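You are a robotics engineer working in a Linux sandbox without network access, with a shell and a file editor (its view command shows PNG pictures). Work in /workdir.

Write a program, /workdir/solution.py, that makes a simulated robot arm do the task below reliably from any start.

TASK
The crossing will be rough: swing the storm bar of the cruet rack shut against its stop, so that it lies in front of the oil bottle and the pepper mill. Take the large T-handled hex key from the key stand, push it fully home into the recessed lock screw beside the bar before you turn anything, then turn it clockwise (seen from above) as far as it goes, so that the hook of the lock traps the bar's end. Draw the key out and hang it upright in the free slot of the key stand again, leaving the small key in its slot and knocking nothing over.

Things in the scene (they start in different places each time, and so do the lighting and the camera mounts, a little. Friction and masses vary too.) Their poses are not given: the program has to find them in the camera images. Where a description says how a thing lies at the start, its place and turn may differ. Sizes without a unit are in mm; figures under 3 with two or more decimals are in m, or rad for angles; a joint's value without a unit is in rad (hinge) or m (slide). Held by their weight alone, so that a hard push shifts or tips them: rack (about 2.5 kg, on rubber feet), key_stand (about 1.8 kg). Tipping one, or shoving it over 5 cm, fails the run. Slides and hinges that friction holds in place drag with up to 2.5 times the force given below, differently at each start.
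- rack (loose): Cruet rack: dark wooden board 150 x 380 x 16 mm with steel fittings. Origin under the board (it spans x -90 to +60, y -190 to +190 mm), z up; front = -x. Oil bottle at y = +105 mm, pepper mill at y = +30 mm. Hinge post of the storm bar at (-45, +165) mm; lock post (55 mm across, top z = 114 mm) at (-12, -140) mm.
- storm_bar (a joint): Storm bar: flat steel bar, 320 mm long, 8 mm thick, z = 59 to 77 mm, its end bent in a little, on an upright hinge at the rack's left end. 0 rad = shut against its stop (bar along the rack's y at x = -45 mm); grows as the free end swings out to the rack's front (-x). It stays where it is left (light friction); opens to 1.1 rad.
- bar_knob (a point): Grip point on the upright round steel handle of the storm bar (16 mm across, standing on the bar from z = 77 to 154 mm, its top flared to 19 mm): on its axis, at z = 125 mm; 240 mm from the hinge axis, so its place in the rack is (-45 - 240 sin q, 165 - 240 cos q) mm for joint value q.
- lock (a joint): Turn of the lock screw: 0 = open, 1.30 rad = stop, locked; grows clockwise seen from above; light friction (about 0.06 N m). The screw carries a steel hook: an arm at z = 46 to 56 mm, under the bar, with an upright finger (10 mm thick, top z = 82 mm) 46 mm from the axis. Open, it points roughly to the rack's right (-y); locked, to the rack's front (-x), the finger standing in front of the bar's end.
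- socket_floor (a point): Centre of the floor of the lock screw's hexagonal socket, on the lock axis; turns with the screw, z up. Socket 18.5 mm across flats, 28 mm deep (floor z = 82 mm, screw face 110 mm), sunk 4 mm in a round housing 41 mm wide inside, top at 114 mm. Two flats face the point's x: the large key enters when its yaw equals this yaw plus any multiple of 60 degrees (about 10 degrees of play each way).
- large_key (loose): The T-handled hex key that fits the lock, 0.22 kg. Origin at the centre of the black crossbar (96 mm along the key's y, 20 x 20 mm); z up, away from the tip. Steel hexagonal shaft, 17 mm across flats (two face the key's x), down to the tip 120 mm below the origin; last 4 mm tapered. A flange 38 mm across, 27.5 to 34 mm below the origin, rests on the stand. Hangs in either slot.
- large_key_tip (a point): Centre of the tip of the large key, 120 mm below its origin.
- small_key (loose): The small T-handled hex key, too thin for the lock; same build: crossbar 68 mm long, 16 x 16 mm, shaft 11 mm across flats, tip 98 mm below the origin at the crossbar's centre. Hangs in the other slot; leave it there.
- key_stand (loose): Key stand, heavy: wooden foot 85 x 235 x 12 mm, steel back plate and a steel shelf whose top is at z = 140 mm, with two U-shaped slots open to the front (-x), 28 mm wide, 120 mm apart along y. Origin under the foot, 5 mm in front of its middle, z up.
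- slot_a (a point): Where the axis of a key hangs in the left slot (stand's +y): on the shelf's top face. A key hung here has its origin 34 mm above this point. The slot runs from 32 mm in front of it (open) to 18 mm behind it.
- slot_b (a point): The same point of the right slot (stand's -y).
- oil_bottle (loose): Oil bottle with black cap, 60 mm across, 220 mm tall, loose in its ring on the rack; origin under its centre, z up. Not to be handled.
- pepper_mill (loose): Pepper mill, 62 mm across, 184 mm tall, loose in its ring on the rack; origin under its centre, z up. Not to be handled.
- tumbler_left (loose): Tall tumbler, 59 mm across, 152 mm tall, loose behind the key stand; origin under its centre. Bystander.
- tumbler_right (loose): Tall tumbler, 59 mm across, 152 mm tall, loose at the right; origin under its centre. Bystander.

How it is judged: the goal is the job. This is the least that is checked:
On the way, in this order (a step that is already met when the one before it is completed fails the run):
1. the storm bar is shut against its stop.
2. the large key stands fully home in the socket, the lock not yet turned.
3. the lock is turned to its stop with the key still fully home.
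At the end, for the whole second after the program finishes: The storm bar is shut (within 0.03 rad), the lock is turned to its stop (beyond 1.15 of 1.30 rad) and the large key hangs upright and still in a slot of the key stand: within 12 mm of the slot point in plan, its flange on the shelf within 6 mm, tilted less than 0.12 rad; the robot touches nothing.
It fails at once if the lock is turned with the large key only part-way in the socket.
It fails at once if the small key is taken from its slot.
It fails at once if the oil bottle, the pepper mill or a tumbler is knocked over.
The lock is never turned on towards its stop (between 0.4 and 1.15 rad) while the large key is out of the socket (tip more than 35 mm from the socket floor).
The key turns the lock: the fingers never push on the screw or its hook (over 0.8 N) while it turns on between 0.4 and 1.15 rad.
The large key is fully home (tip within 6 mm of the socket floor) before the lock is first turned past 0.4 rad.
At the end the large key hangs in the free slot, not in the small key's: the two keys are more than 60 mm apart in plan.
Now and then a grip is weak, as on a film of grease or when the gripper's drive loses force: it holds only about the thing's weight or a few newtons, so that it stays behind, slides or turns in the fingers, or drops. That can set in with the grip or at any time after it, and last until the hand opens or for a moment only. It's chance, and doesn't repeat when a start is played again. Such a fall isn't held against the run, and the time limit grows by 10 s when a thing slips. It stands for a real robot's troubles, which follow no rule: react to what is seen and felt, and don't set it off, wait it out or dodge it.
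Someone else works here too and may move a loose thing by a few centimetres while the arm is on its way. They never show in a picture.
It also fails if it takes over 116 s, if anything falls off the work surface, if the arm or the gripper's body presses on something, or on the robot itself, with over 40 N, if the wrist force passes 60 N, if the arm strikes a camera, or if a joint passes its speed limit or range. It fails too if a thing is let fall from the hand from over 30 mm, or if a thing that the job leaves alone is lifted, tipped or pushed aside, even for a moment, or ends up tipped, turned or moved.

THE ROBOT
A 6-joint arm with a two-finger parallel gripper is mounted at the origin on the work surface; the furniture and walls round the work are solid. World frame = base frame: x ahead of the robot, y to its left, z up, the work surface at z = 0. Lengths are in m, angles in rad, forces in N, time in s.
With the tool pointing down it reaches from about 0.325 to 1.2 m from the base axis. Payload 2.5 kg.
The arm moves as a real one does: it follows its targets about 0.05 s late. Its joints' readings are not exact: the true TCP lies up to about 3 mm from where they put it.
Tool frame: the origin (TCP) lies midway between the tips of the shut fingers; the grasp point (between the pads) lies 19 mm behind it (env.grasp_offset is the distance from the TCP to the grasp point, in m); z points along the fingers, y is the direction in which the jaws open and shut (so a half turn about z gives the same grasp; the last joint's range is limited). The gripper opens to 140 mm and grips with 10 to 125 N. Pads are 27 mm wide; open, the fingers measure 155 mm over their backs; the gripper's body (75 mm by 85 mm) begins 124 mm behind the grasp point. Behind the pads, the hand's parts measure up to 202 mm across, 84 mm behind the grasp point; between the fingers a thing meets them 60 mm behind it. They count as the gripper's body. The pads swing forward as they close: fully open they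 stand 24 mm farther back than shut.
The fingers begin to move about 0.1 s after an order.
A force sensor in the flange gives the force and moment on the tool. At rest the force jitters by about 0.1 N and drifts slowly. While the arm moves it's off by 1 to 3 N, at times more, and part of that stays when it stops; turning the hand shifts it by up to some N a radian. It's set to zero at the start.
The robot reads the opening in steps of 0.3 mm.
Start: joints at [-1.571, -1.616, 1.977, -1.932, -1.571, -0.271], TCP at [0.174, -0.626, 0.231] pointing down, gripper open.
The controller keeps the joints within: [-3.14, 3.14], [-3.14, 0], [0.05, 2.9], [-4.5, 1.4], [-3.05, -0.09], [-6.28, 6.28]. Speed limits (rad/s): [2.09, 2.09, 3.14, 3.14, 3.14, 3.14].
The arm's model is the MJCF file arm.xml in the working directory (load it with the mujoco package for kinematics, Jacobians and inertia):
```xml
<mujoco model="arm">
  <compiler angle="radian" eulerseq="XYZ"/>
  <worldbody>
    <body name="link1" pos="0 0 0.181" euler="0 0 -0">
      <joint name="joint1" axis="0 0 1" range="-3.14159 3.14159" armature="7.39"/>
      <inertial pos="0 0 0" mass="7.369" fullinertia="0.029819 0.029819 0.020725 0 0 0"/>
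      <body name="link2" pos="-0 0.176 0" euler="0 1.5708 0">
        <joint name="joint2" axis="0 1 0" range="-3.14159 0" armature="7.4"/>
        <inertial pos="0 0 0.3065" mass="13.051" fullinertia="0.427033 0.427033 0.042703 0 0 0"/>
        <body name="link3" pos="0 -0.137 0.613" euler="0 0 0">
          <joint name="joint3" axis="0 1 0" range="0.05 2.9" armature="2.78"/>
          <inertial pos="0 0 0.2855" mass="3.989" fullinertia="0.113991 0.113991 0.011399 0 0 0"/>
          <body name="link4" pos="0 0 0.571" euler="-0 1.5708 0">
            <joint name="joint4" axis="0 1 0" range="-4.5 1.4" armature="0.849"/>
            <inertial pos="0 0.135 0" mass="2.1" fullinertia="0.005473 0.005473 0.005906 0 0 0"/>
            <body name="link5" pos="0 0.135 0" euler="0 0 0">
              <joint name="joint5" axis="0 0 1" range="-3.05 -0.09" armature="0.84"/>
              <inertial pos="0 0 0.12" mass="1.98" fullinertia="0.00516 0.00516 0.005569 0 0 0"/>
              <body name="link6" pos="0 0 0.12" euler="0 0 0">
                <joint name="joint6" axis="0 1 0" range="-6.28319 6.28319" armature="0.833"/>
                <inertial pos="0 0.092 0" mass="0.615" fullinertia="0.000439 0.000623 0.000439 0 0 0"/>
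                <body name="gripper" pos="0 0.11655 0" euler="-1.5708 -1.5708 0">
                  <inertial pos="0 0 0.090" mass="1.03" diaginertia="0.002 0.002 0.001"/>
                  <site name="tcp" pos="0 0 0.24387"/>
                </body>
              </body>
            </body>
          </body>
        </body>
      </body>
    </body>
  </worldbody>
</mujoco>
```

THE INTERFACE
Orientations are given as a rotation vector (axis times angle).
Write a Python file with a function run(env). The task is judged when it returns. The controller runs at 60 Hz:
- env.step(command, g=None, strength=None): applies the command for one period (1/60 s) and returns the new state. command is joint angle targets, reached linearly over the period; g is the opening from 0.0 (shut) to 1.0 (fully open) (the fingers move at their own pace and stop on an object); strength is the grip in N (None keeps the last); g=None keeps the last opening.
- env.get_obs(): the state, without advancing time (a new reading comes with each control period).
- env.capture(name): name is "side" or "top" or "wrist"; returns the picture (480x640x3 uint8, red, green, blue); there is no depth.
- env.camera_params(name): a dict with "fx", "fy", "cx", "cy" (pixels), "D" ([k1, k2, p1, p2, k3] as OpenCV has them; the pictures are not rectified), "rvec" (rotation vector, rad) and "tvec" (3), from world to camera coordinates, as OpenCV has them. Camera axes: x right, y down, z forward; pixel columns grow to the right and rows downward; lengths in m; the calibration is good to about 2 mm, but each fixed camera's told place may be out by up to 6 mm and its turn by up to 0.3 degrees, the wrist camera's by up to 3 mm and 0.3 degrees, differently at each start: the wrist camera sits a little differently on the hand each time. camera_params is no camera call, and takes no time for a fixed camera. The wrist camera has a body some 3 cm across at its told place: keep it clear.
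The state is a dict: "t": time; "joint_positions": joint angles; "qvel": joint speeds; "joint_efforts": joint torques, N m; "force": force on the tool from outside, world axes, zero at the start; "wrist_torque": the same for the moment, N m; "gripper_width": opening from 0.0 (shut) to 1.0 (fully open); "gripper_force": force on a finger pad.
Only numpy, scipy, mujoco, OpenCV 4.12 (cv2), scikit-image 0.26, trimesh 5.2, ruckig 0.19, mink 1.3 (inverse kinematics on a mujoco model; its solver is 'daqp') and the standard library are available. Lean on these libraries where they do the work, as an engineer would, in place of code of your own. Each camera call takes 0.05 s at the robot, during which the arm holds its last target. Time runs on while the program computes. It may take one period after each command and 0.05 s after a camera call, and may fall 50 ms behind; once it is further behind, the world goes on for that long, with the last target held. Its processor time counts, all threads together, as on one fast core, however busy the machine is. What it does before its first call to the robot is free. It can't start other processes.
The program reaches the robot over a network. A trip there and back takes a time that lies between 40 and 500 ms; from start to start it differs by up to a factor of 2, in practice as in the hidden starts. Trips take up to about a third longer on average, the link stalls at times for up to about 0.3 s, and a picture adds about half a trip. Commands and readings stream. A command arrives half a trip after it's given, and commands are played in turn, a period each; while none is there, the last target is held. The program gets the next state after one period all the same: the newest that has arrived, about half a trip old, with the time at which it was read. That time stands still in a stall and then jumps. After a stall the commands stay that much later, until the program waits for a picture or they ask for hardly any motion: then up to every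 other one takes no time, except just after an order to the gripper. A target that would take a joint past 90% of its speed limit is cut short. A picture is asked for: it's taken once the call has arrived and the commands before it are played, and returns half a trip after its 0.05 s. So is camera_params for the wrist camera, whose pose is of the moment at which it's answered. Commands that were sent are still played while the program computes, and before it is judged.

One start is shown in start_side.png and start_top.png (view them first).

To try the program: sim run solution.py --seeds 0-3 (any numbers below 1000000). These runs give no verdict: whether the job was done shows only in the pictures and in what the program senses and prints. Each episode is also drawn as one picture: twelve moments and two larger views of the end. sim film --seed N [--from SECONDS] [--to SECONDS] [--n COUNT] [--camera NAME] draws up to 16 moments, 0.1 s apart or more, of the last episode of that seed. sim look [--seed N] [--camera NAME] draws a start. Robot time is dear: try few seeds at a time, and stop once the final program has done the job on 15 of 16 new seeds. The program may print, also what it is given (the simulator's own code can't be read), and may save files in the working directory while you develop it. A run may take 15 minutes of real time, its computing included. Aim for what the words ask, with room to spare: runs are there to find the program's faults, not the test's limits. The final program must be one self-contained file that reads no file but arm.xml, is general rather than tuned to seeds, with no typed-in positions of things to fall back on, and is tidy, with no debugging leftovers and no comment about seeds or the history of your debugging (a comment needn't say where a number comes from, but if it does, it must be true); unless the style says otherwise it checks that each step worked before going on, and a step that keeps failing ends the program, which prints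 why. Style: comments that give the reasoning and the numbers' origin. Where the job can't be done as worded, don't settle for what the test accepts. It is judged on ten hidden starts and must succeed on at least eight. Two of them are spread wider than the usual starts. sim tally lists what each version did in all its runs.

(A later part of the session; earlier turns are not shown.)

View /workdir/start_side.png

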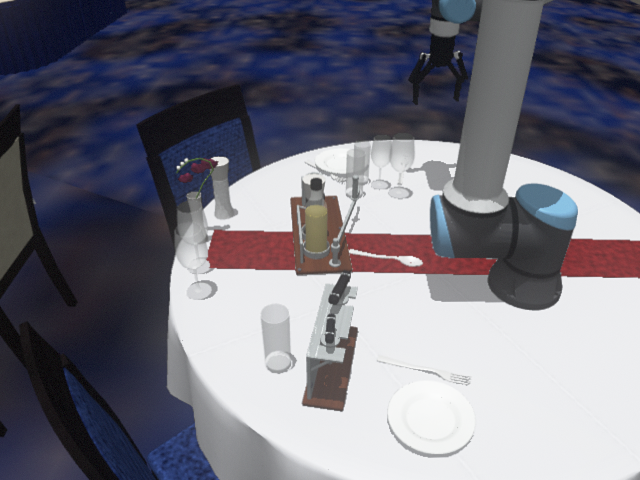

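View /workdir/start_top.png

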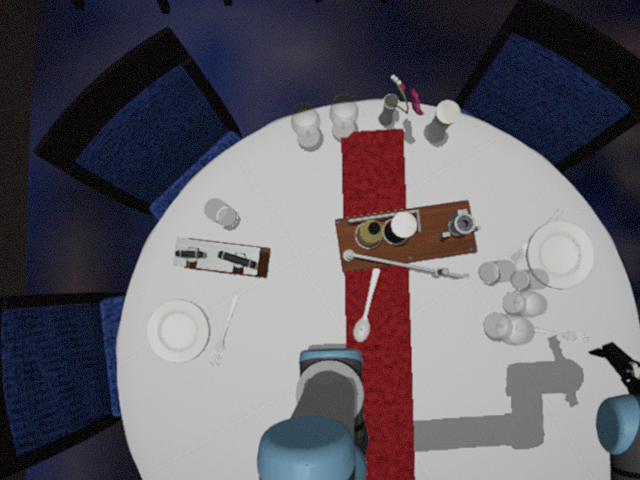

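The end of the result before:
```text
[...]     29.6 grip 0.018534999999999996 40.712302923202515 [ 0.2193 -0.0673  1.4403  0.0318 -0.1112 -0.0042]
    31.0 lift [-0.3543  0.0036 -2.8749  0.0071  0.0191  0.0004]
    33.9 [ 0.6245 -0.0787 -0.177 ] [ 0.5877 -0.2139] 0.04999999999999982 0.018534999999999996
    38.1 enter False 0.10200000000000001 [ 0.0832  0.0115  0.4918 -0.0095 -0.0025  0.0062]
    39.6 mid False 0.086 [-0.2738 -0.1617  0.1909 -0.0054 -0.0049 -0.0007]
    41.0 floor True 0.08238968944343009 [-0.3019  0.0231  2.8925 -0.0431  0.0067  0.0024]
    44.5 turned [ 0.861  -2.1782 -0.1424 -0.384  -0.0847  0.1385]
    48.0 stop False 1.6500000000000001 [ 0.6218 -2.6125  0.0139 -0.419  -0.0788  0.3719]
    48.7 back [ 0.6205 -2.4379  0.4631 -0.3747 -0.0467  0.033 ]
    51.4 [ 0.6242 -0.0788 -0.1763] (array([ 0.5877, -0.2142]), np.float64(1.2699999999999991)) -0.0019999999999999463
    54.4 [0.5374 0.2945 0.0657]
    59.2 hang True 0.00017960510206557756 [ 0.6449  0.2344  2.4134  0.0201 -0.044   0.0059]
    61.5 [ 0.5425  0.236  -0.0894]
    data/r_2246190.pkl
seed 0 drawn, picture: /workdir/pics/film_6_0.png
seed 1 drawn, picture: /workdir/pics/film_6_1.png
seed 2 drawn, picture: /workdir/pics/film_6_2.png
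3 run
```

```bash
cd /workdir; python -c "import matplotlib; print(matplotlib.__version__)"; cat > dev/ana.py <<'E'
import sys,pickle; sys.path.insert(0,'dev')
exec(open('dev/a_vision.py').read())
np.set_printoptions(precision=4,suppress=True,linewidth=200)
def load(f): return pickle.load(open(f,'rb'))
def mk(p): return View(p['im'],p['lens'],p['position'],p['axes'],*p['a'],**p['k'])
def rect(p,frame,z,half,res):
    v=mk(p); n=int(2*half/res); u=-(np.arange(n)-(n-1)/2)*res; X,Y=np.meshgrid(u,u,indexing='ij')
    xy=place(frame,np.dstack([X,Y])); a,b=v.pixels(np.dstack([xy,np.full((n,n),z)]))
    return np.ascontiguousarray((255*(cv2.remap(p['im'],a.astype('f'),b.astype('f'),cv2.INTER_CUBIC)[...,::-1]/255)**.6).astype(np.uint8))
def tile(ims,n):
    ims=list(ims)
    while len(ims)%n: ims.append(0*ims[0])
    return np.vstack([np.hstack(ims[i:i+n]) for i in range(0,len(ims),n)])
def plot(series,marks,w=1800,h=170):
    out=[]
    for name,ys in series:
        ys=np.array(ys).reshape(len(ys),-1); im=np.full((h,w,3),255,np.uint8); lo,hi=ys.min(),ys.max()+1e-9
        for i,s in marks: x=int(i/len(ys)*w); cv2.line(im,(x,0),(x,h),(200,200,200)); cv2.putText(im,s,(x,h-3),0,.35,(0,0,0))
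        for k in range(ys.shape[1]): cv2.polylines(im,[np.c_[np.arange(len(ys))/len(ys)*w,(hi-ys[:,k])/(hi-lo)*(h-20)+10].astype(np.int32)],False,[(0,0,220),(0,150,0),(220,0,0)][k%3])
        cv2.putText(im,'%s  %.3f..%.3f'%(name,lo,hi),(5,12),0,.45,(0,0,0)); cv2.line(im,(0,h-1),(w,h-1),(0,0,0)); out.append(im)
    return np.vstack(out)
E
cat > dev/t2.py <<'E'
exec(open('dev/ana.py').read())
ims=[]
for f,rack in [('2245776',[0.6658,-0.1364,-0.2024]),('2246236',[0.6137,-0.0841,0.1708]),('2246190',[0.6245,-0.0787,-0.177])]:
    r=load(f'data/r_{f}.pkl'); rack=np.array(rack); row=[]
    for p in r['pics']:
        if p['tag'].startswith('lock'):
            L,q=find_lock(mk(p),rack); im=rect(p,np.r_[L,rack[2]],.11,.06,.00025)
            a=-q+np.pi/6+np.arange(6)*np.pi/3
            for k in a: cv2.circle(im,(int(240-43*np.sin(k)),int(240-43*np.cos(k))),1,(0,0,255),-1)
            row.append(im)
    ims+=row+[0*im]*(4-len(row))
cv2.imwrite('m.png',tile(ims,4))
r=load('data/r_2246190.pkl'); cv2.imwrite('m2.png',tile([(255*(p['im'][...,::-1]/255)**.6).astype(np.uint8) for p in r['pics'] if p['tag'] in('bar','stand','key','pre','held0','held1','lockC','held2','standB')],3))
g=np.array(r['log']); cv2.imwrite('m3.png',plot([('F',g[:,13:16]),('Txy',g[:,16:18]),('Tz',g[:,18]),('w',g[:,19]),('gf',g[:,20]),('t-i',g[:,0]-np.arange(len(g))/60)],r['marks']))
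E
python dev/t2.py
```

View /workdir/m.png

View /workdir/m2.png

View /workdir/m3.png

```text
Traceback (most recent call last):
  File "<string>", line 1, in <module>
    import matplotlib; print(matplotlib.__version__)
    ^^^^^^^^^^^^^^^^^
ModuleNotFoundError: No module named 'matplotlib'
```

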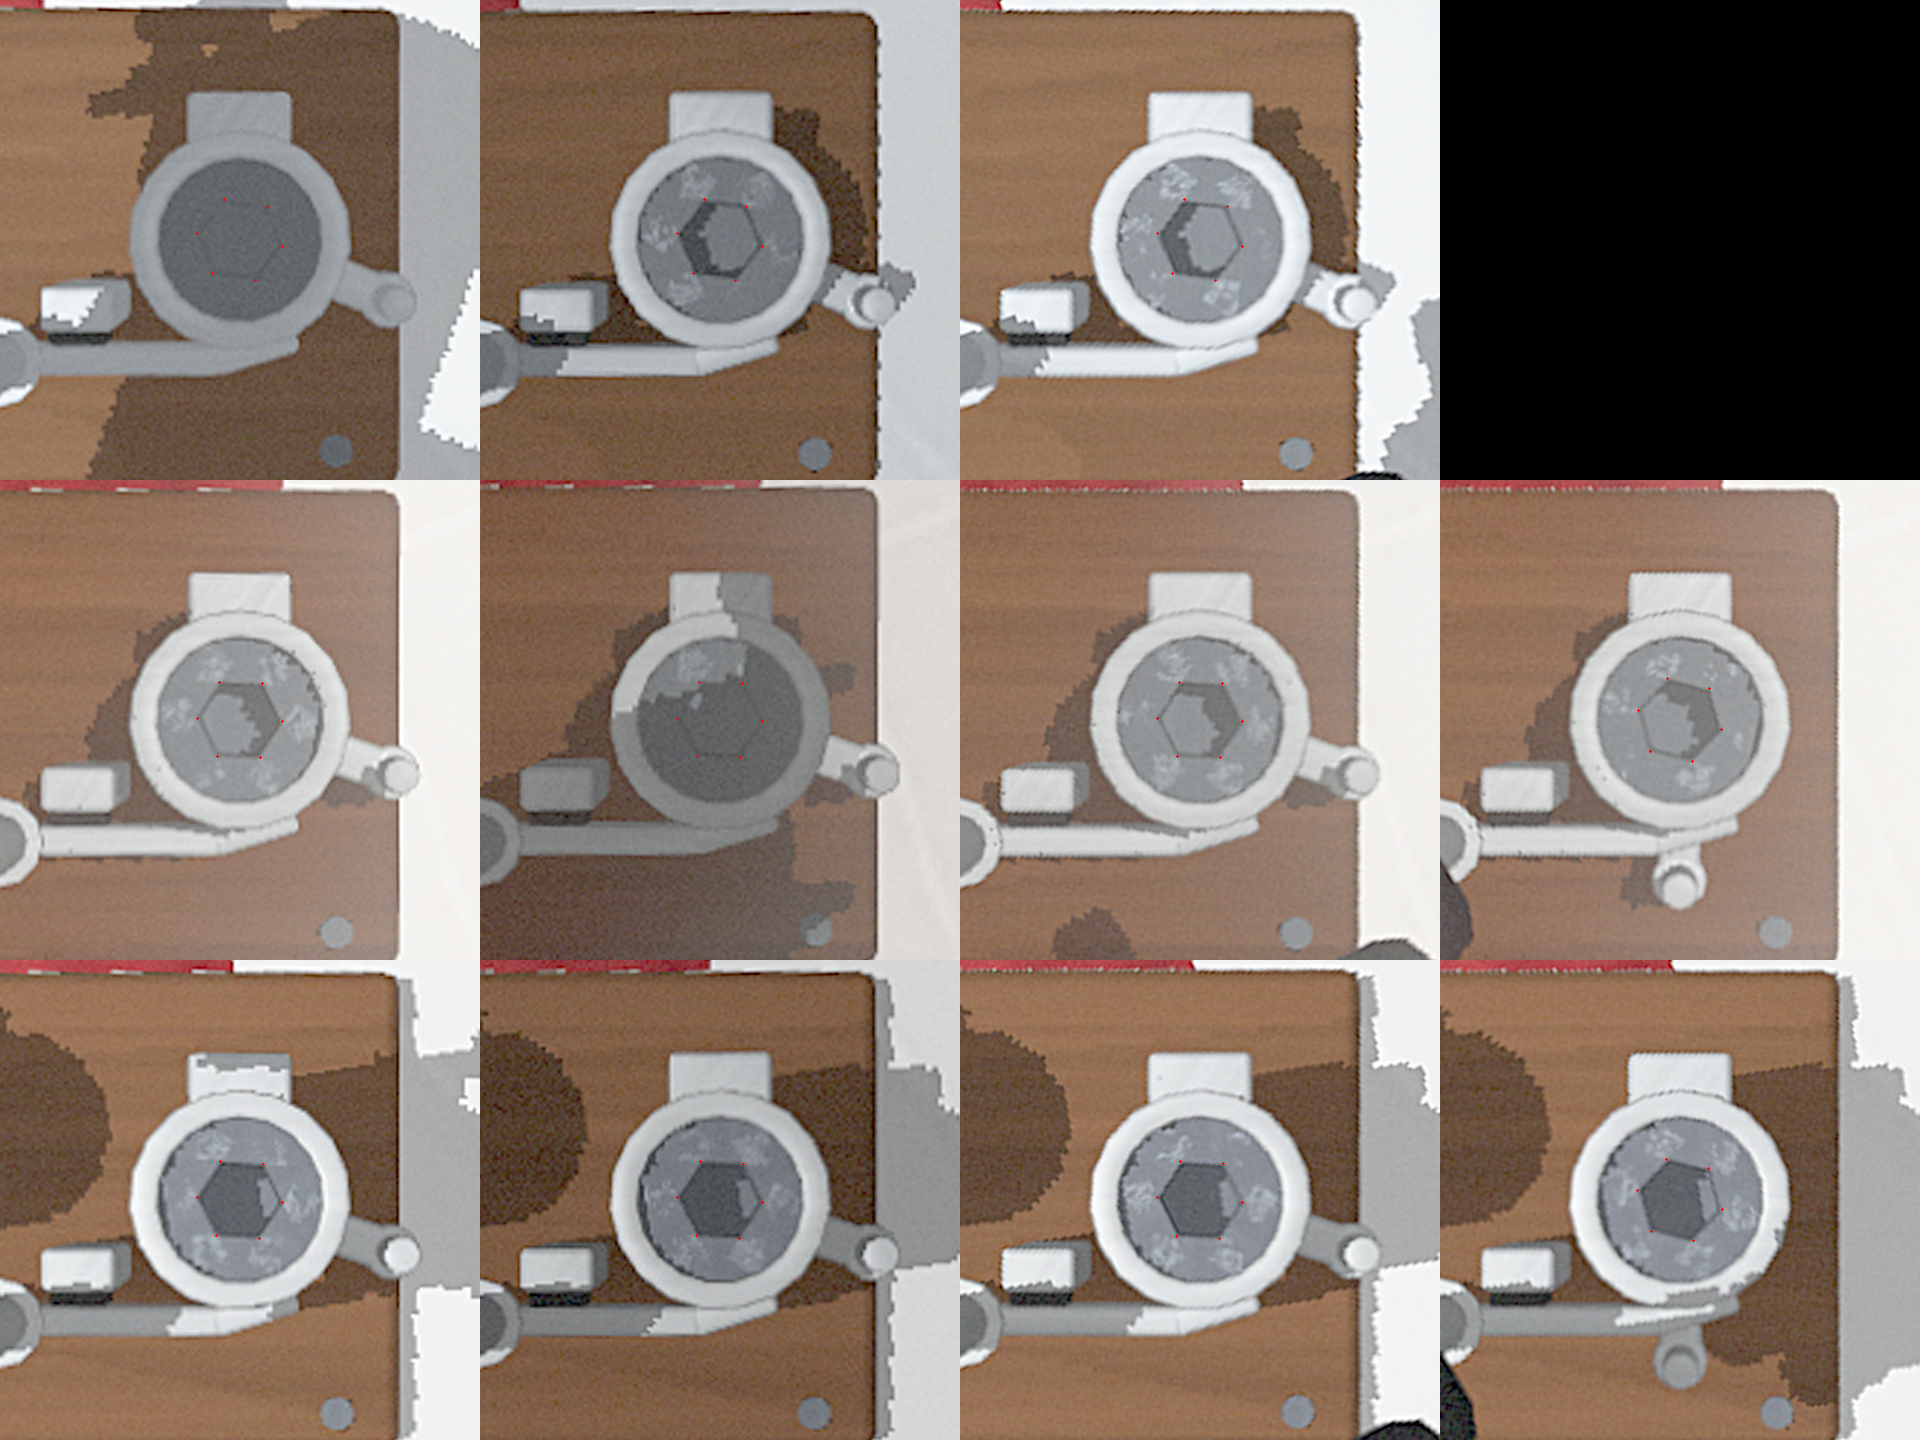

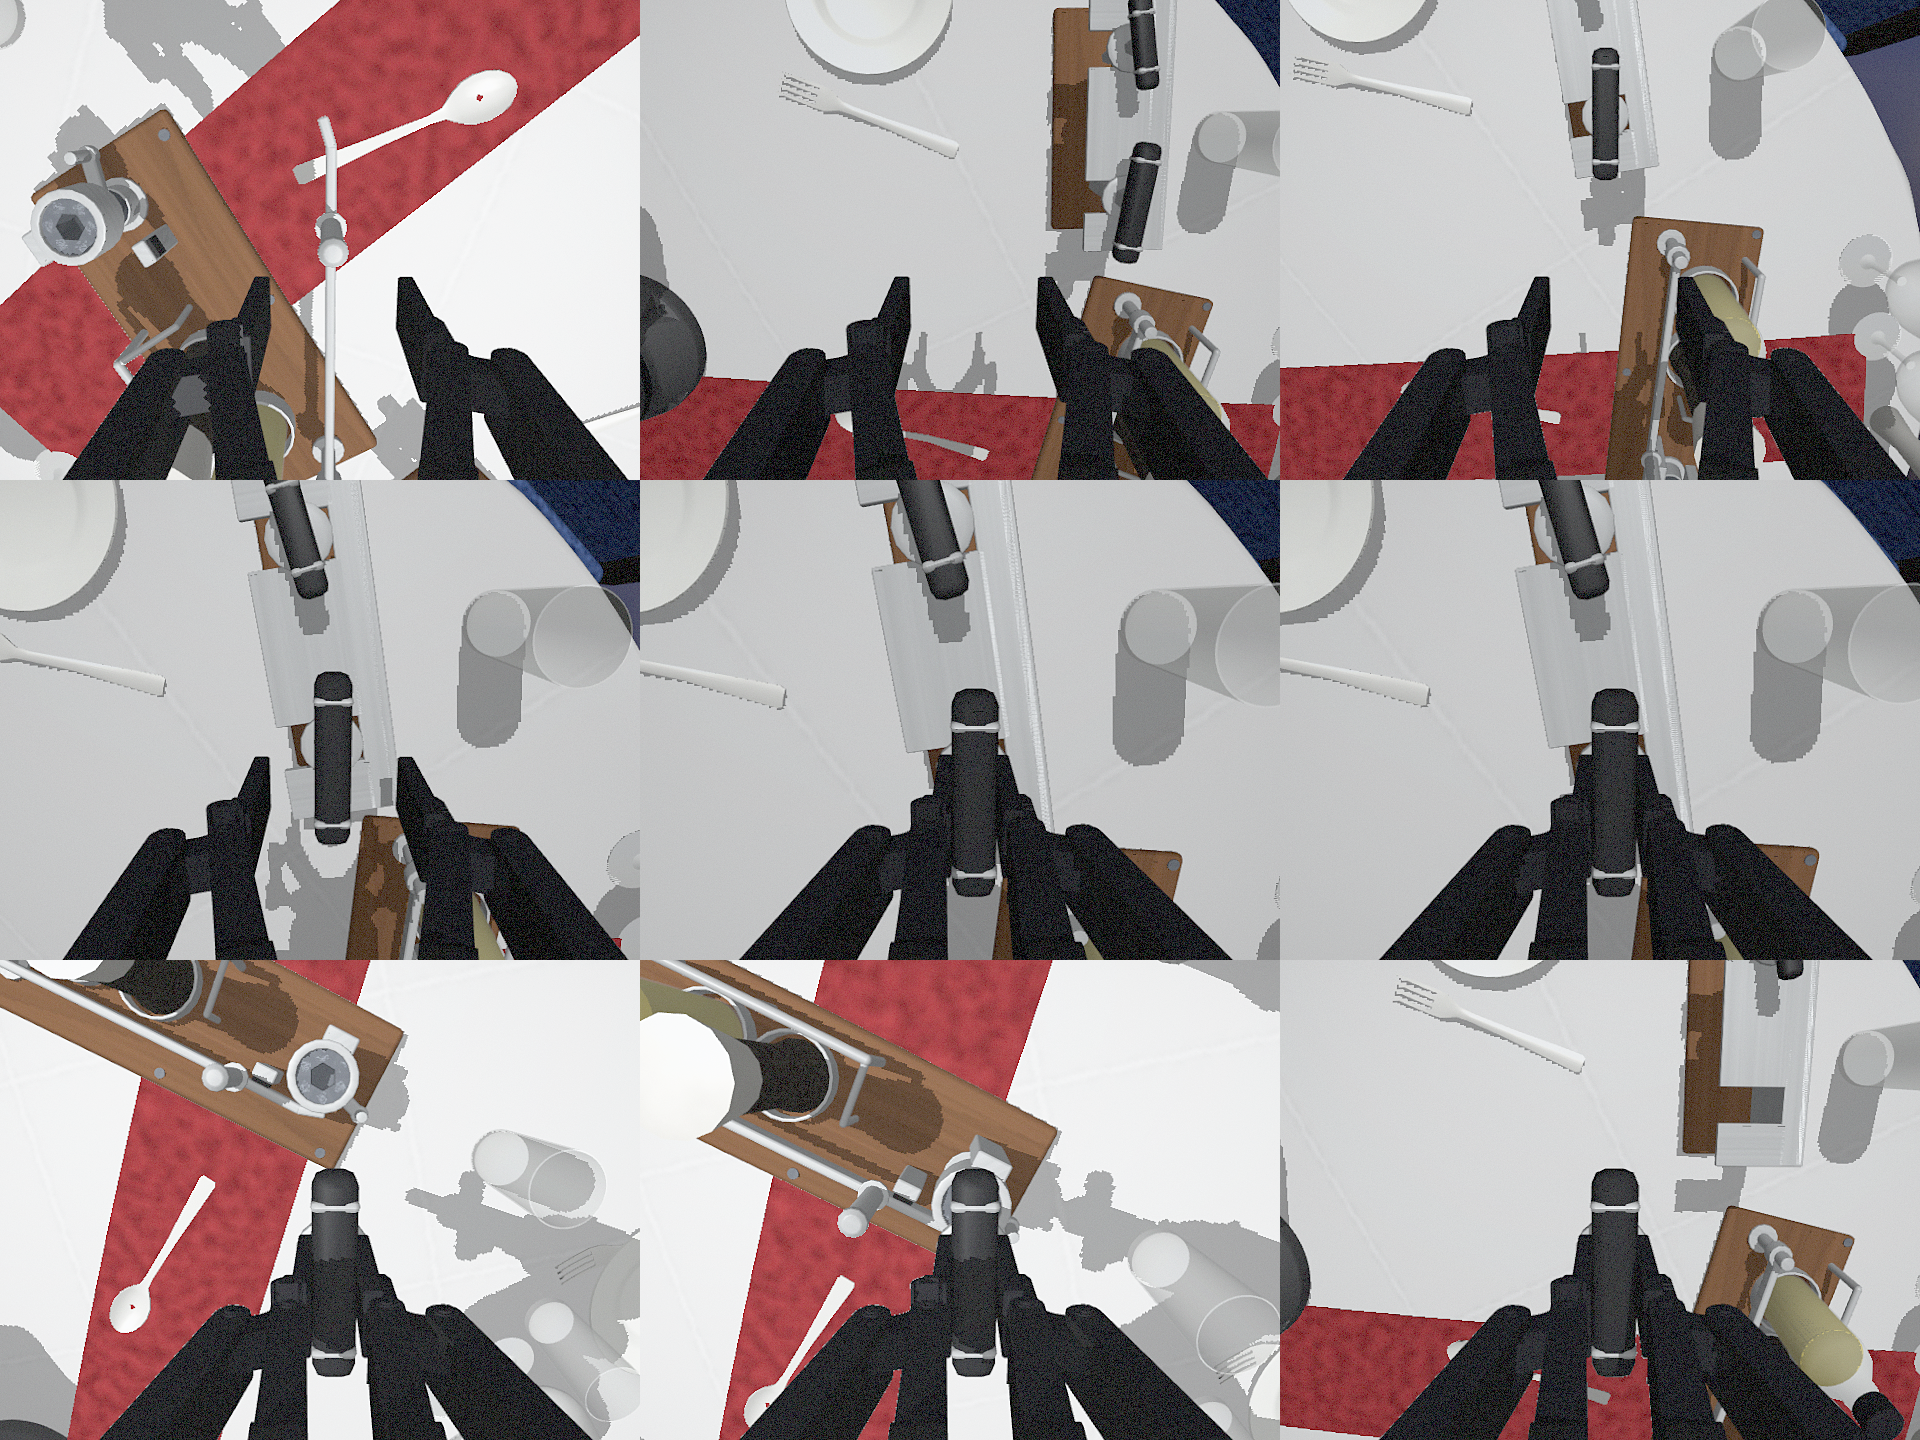

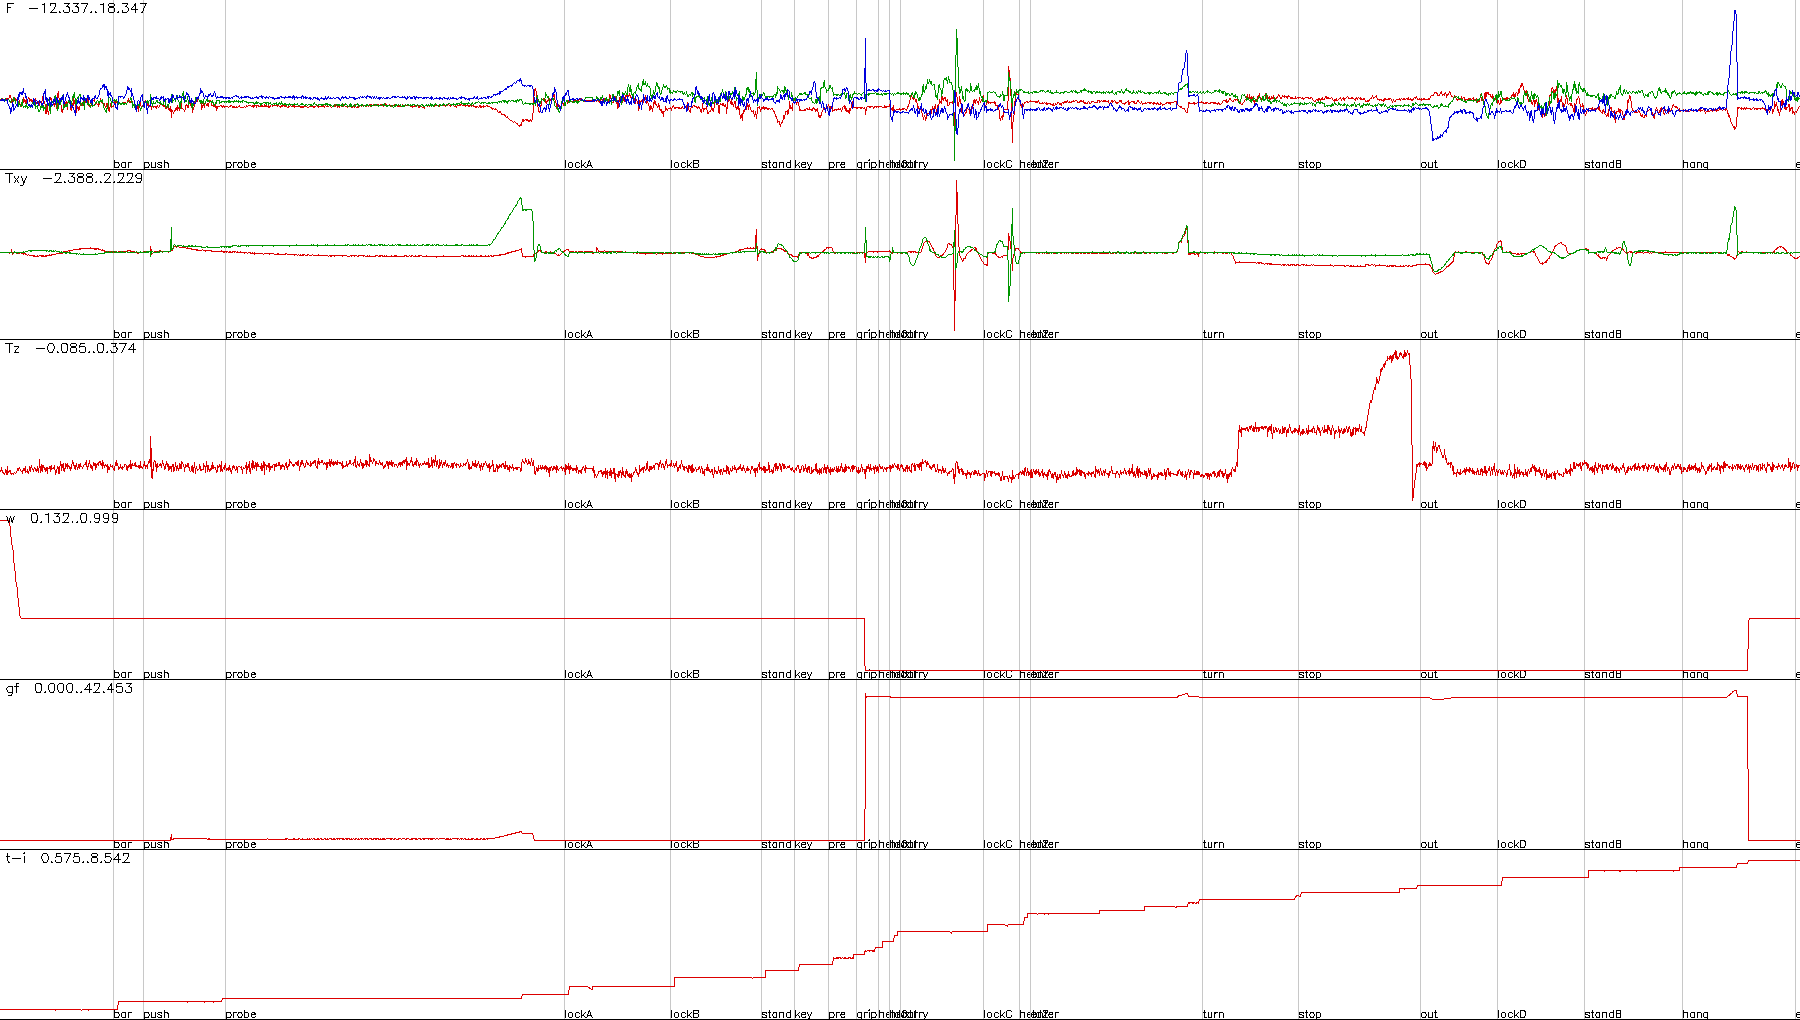

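```bash
cd /workdir; cat > dev/t3.py <<'E'
exec(open('dev/ana.py').read()); exec(open('dev/b_arm.py').read())
m=mujoco.MjModel.from_xml_path('arm.xml'); d=mujoco.MjData(m)
def fk(q): d.qpos[:]=q; mujoco.mj_kinematics(m,d); return d.site_xpos[0].copy(), d.site_xmat[0].reshape(3,3).copy()
r=load('data/r_2245776.pkl'); g=np.array(r['log']); i=[i for i,s in r['marks'] if s=='enter'][0]
for k in range(i+60,len(g),3): print(g[k,0].round(2),(fk(g[k,1:7])[0]*1000).round(2),(fk(g[k,7:13])[0]*1000).round(2),g[k,13:19].round(2))
crops=[]
for f in ['2245776','2246236','2246190']:
    r=load(f'data/r_{f}.pkl'); g=np.array(r['log'])
    for p in r['pics']:
        if p['tag'] in('held0','held1','lockC','held2','lockD','standB'):
            v=mk(p); tp,R=fk(g[p['i']-1,1:7]); x=np.arange(-50,50,.1)*MM; y=np.arange(-3,3.1,.5)*MM
            P=tp+(np.stack(np.broadcast_arrays(x[:,None],y[None],-.029),-1))@R.T; pr=np.exp(v.sample('light',P) if v.last_row==480 else View(p['im'],p['lens'],p['position'],p['axes']).sample('light',P)).mean(1)
            out=[]
            for c in (34,-34):
                s=np.abs(x/MM-c)<6; w=np.clip(pr[s]-(pr[s].max()+np.median(pr[s]))/2,0,None); xb=(x[s]*w).sum()/w.sum()
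                yy=np.arange(-14,14,.1)*MM; P=tp+(np.stack(np.broadcast_arrays(np.array([xb-.0003,xb,xb+.0003])[:,None],yy[None],-.029),-1))@R.T
                q=np.exp(View(p['im'],p['lens'],p['position'],p['axes']).sample('light',P)).mean(0)
                out+=[xb*1000,(w>0).sum()*.1]
            print(f,p['tag'],np.round(out,2))
            if p['tag'] in('held0','lockC'): crops.append(cv2.resize((255*(p['im'][190:440,290:380,::-1]/255)**.5).astype(np.uint8),None,fx=3.5,fy=3.5,interpolation=cv2.INTER_CUBIC))
cv2.imwrite('m.png',np.hstack(crops))
E
python dev/t3.py
```

View /workdir/m.png

```text
33.94 [ 625.81 -271.55  207.33] [ 625.64 -271.55  208.65] [-7.6  -4.11  0.09 -0.44  1.01  0.06]
33.99 [ 625.81 -271.55  206.93] [ 625.56 -271.58  208.26] [-7.76 -4.52  0.32 -0.49  1.14  0.05]
34.04 [ 625.81 -271.55  206.6 ] [ 625.59 -271.63  207.99] [-7.97 -4.44  0.97 -0.49  1.28  0.06]
34.09 [ 625.81 -271.55  206.24] [ 625.58 -271.64  207.65] [-8.49 -4.35  1.28 -0.54  1.46  0.04]
34.13 [ 625.81 -271.55  206.54] [ 625.56 -271.64  207.32] [-9.13 -4.65  1.4  -0.58  1.61  0.06]
34.19 [ 625.81 -271.55  207.36] [ 625.55 -271.65  206.88] [-9.51 -4.69  1.64 -0.65  1.84  0.04]
34.23 [ 625.81 -271.55  207.65] [ 625.51 -271.69  206.61] [-9.69 -4.7   2.06 -0.66  1.98  0.06]
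34.29 [ 625.81 -271.55  207.65] [ 625.48 -271.72  206.29] [-10.16  -4.74   3.29  -0.73   2.14   0.04]
34.34 [ 625.81 -271.55  207.65] [ 625.42 -271.67  206.46] [-9.33 -4.73 -0.5  -0.77  1.97  0.04]
34.56 [ 625.81 -271.55  207.65] [ 625.5  -271.6   207.45] [-8.67 -4.55 -0.71 -0.67  1.49  0.05]
2245776 held0 [ 33.87   2.   -34.59   2.  ]
2245776 held1 [ 33.87   1.9  -34.59   1.8 ]
2245776 lockC [ 34.04   2.1  -34.08   1.8 ]
2245776 held2 [ 34.04   2.1  -34.08   1.8 ]
2246236 held0 [ 33.89   1.9  -34.5    1.9 ]
2246236 held1 [ 33.89   1.9  -34.5    1.9 ]
2246236 lockC [ 33.84   1.9  -34.46   1.9 ]
2246236 held2 [ 33.85   1.9  -34.46   1.9 ]
2246236 lockD [ 33.98   1.9  -34.42   1.9 ]
2246236 standB [ 33.89   1.9  -34.51   1.9 ]
2246190 held0 [ 34.04   1.3  -34.03   1.6 ]
2246190 held1 [ 34.04   1.3  -34.04   1.6 ]
2246190 lockC [ 33.82   1.9  -34.28   2.  ]
2246190 held2 [ 33.82   1.9  -34.26   1.8 ]
2246190 lockD [ 33.8    1.9  -34.45   1.8 ]
2246190 standB [ 34.04   1.3  -34.13   1.8 ]
```

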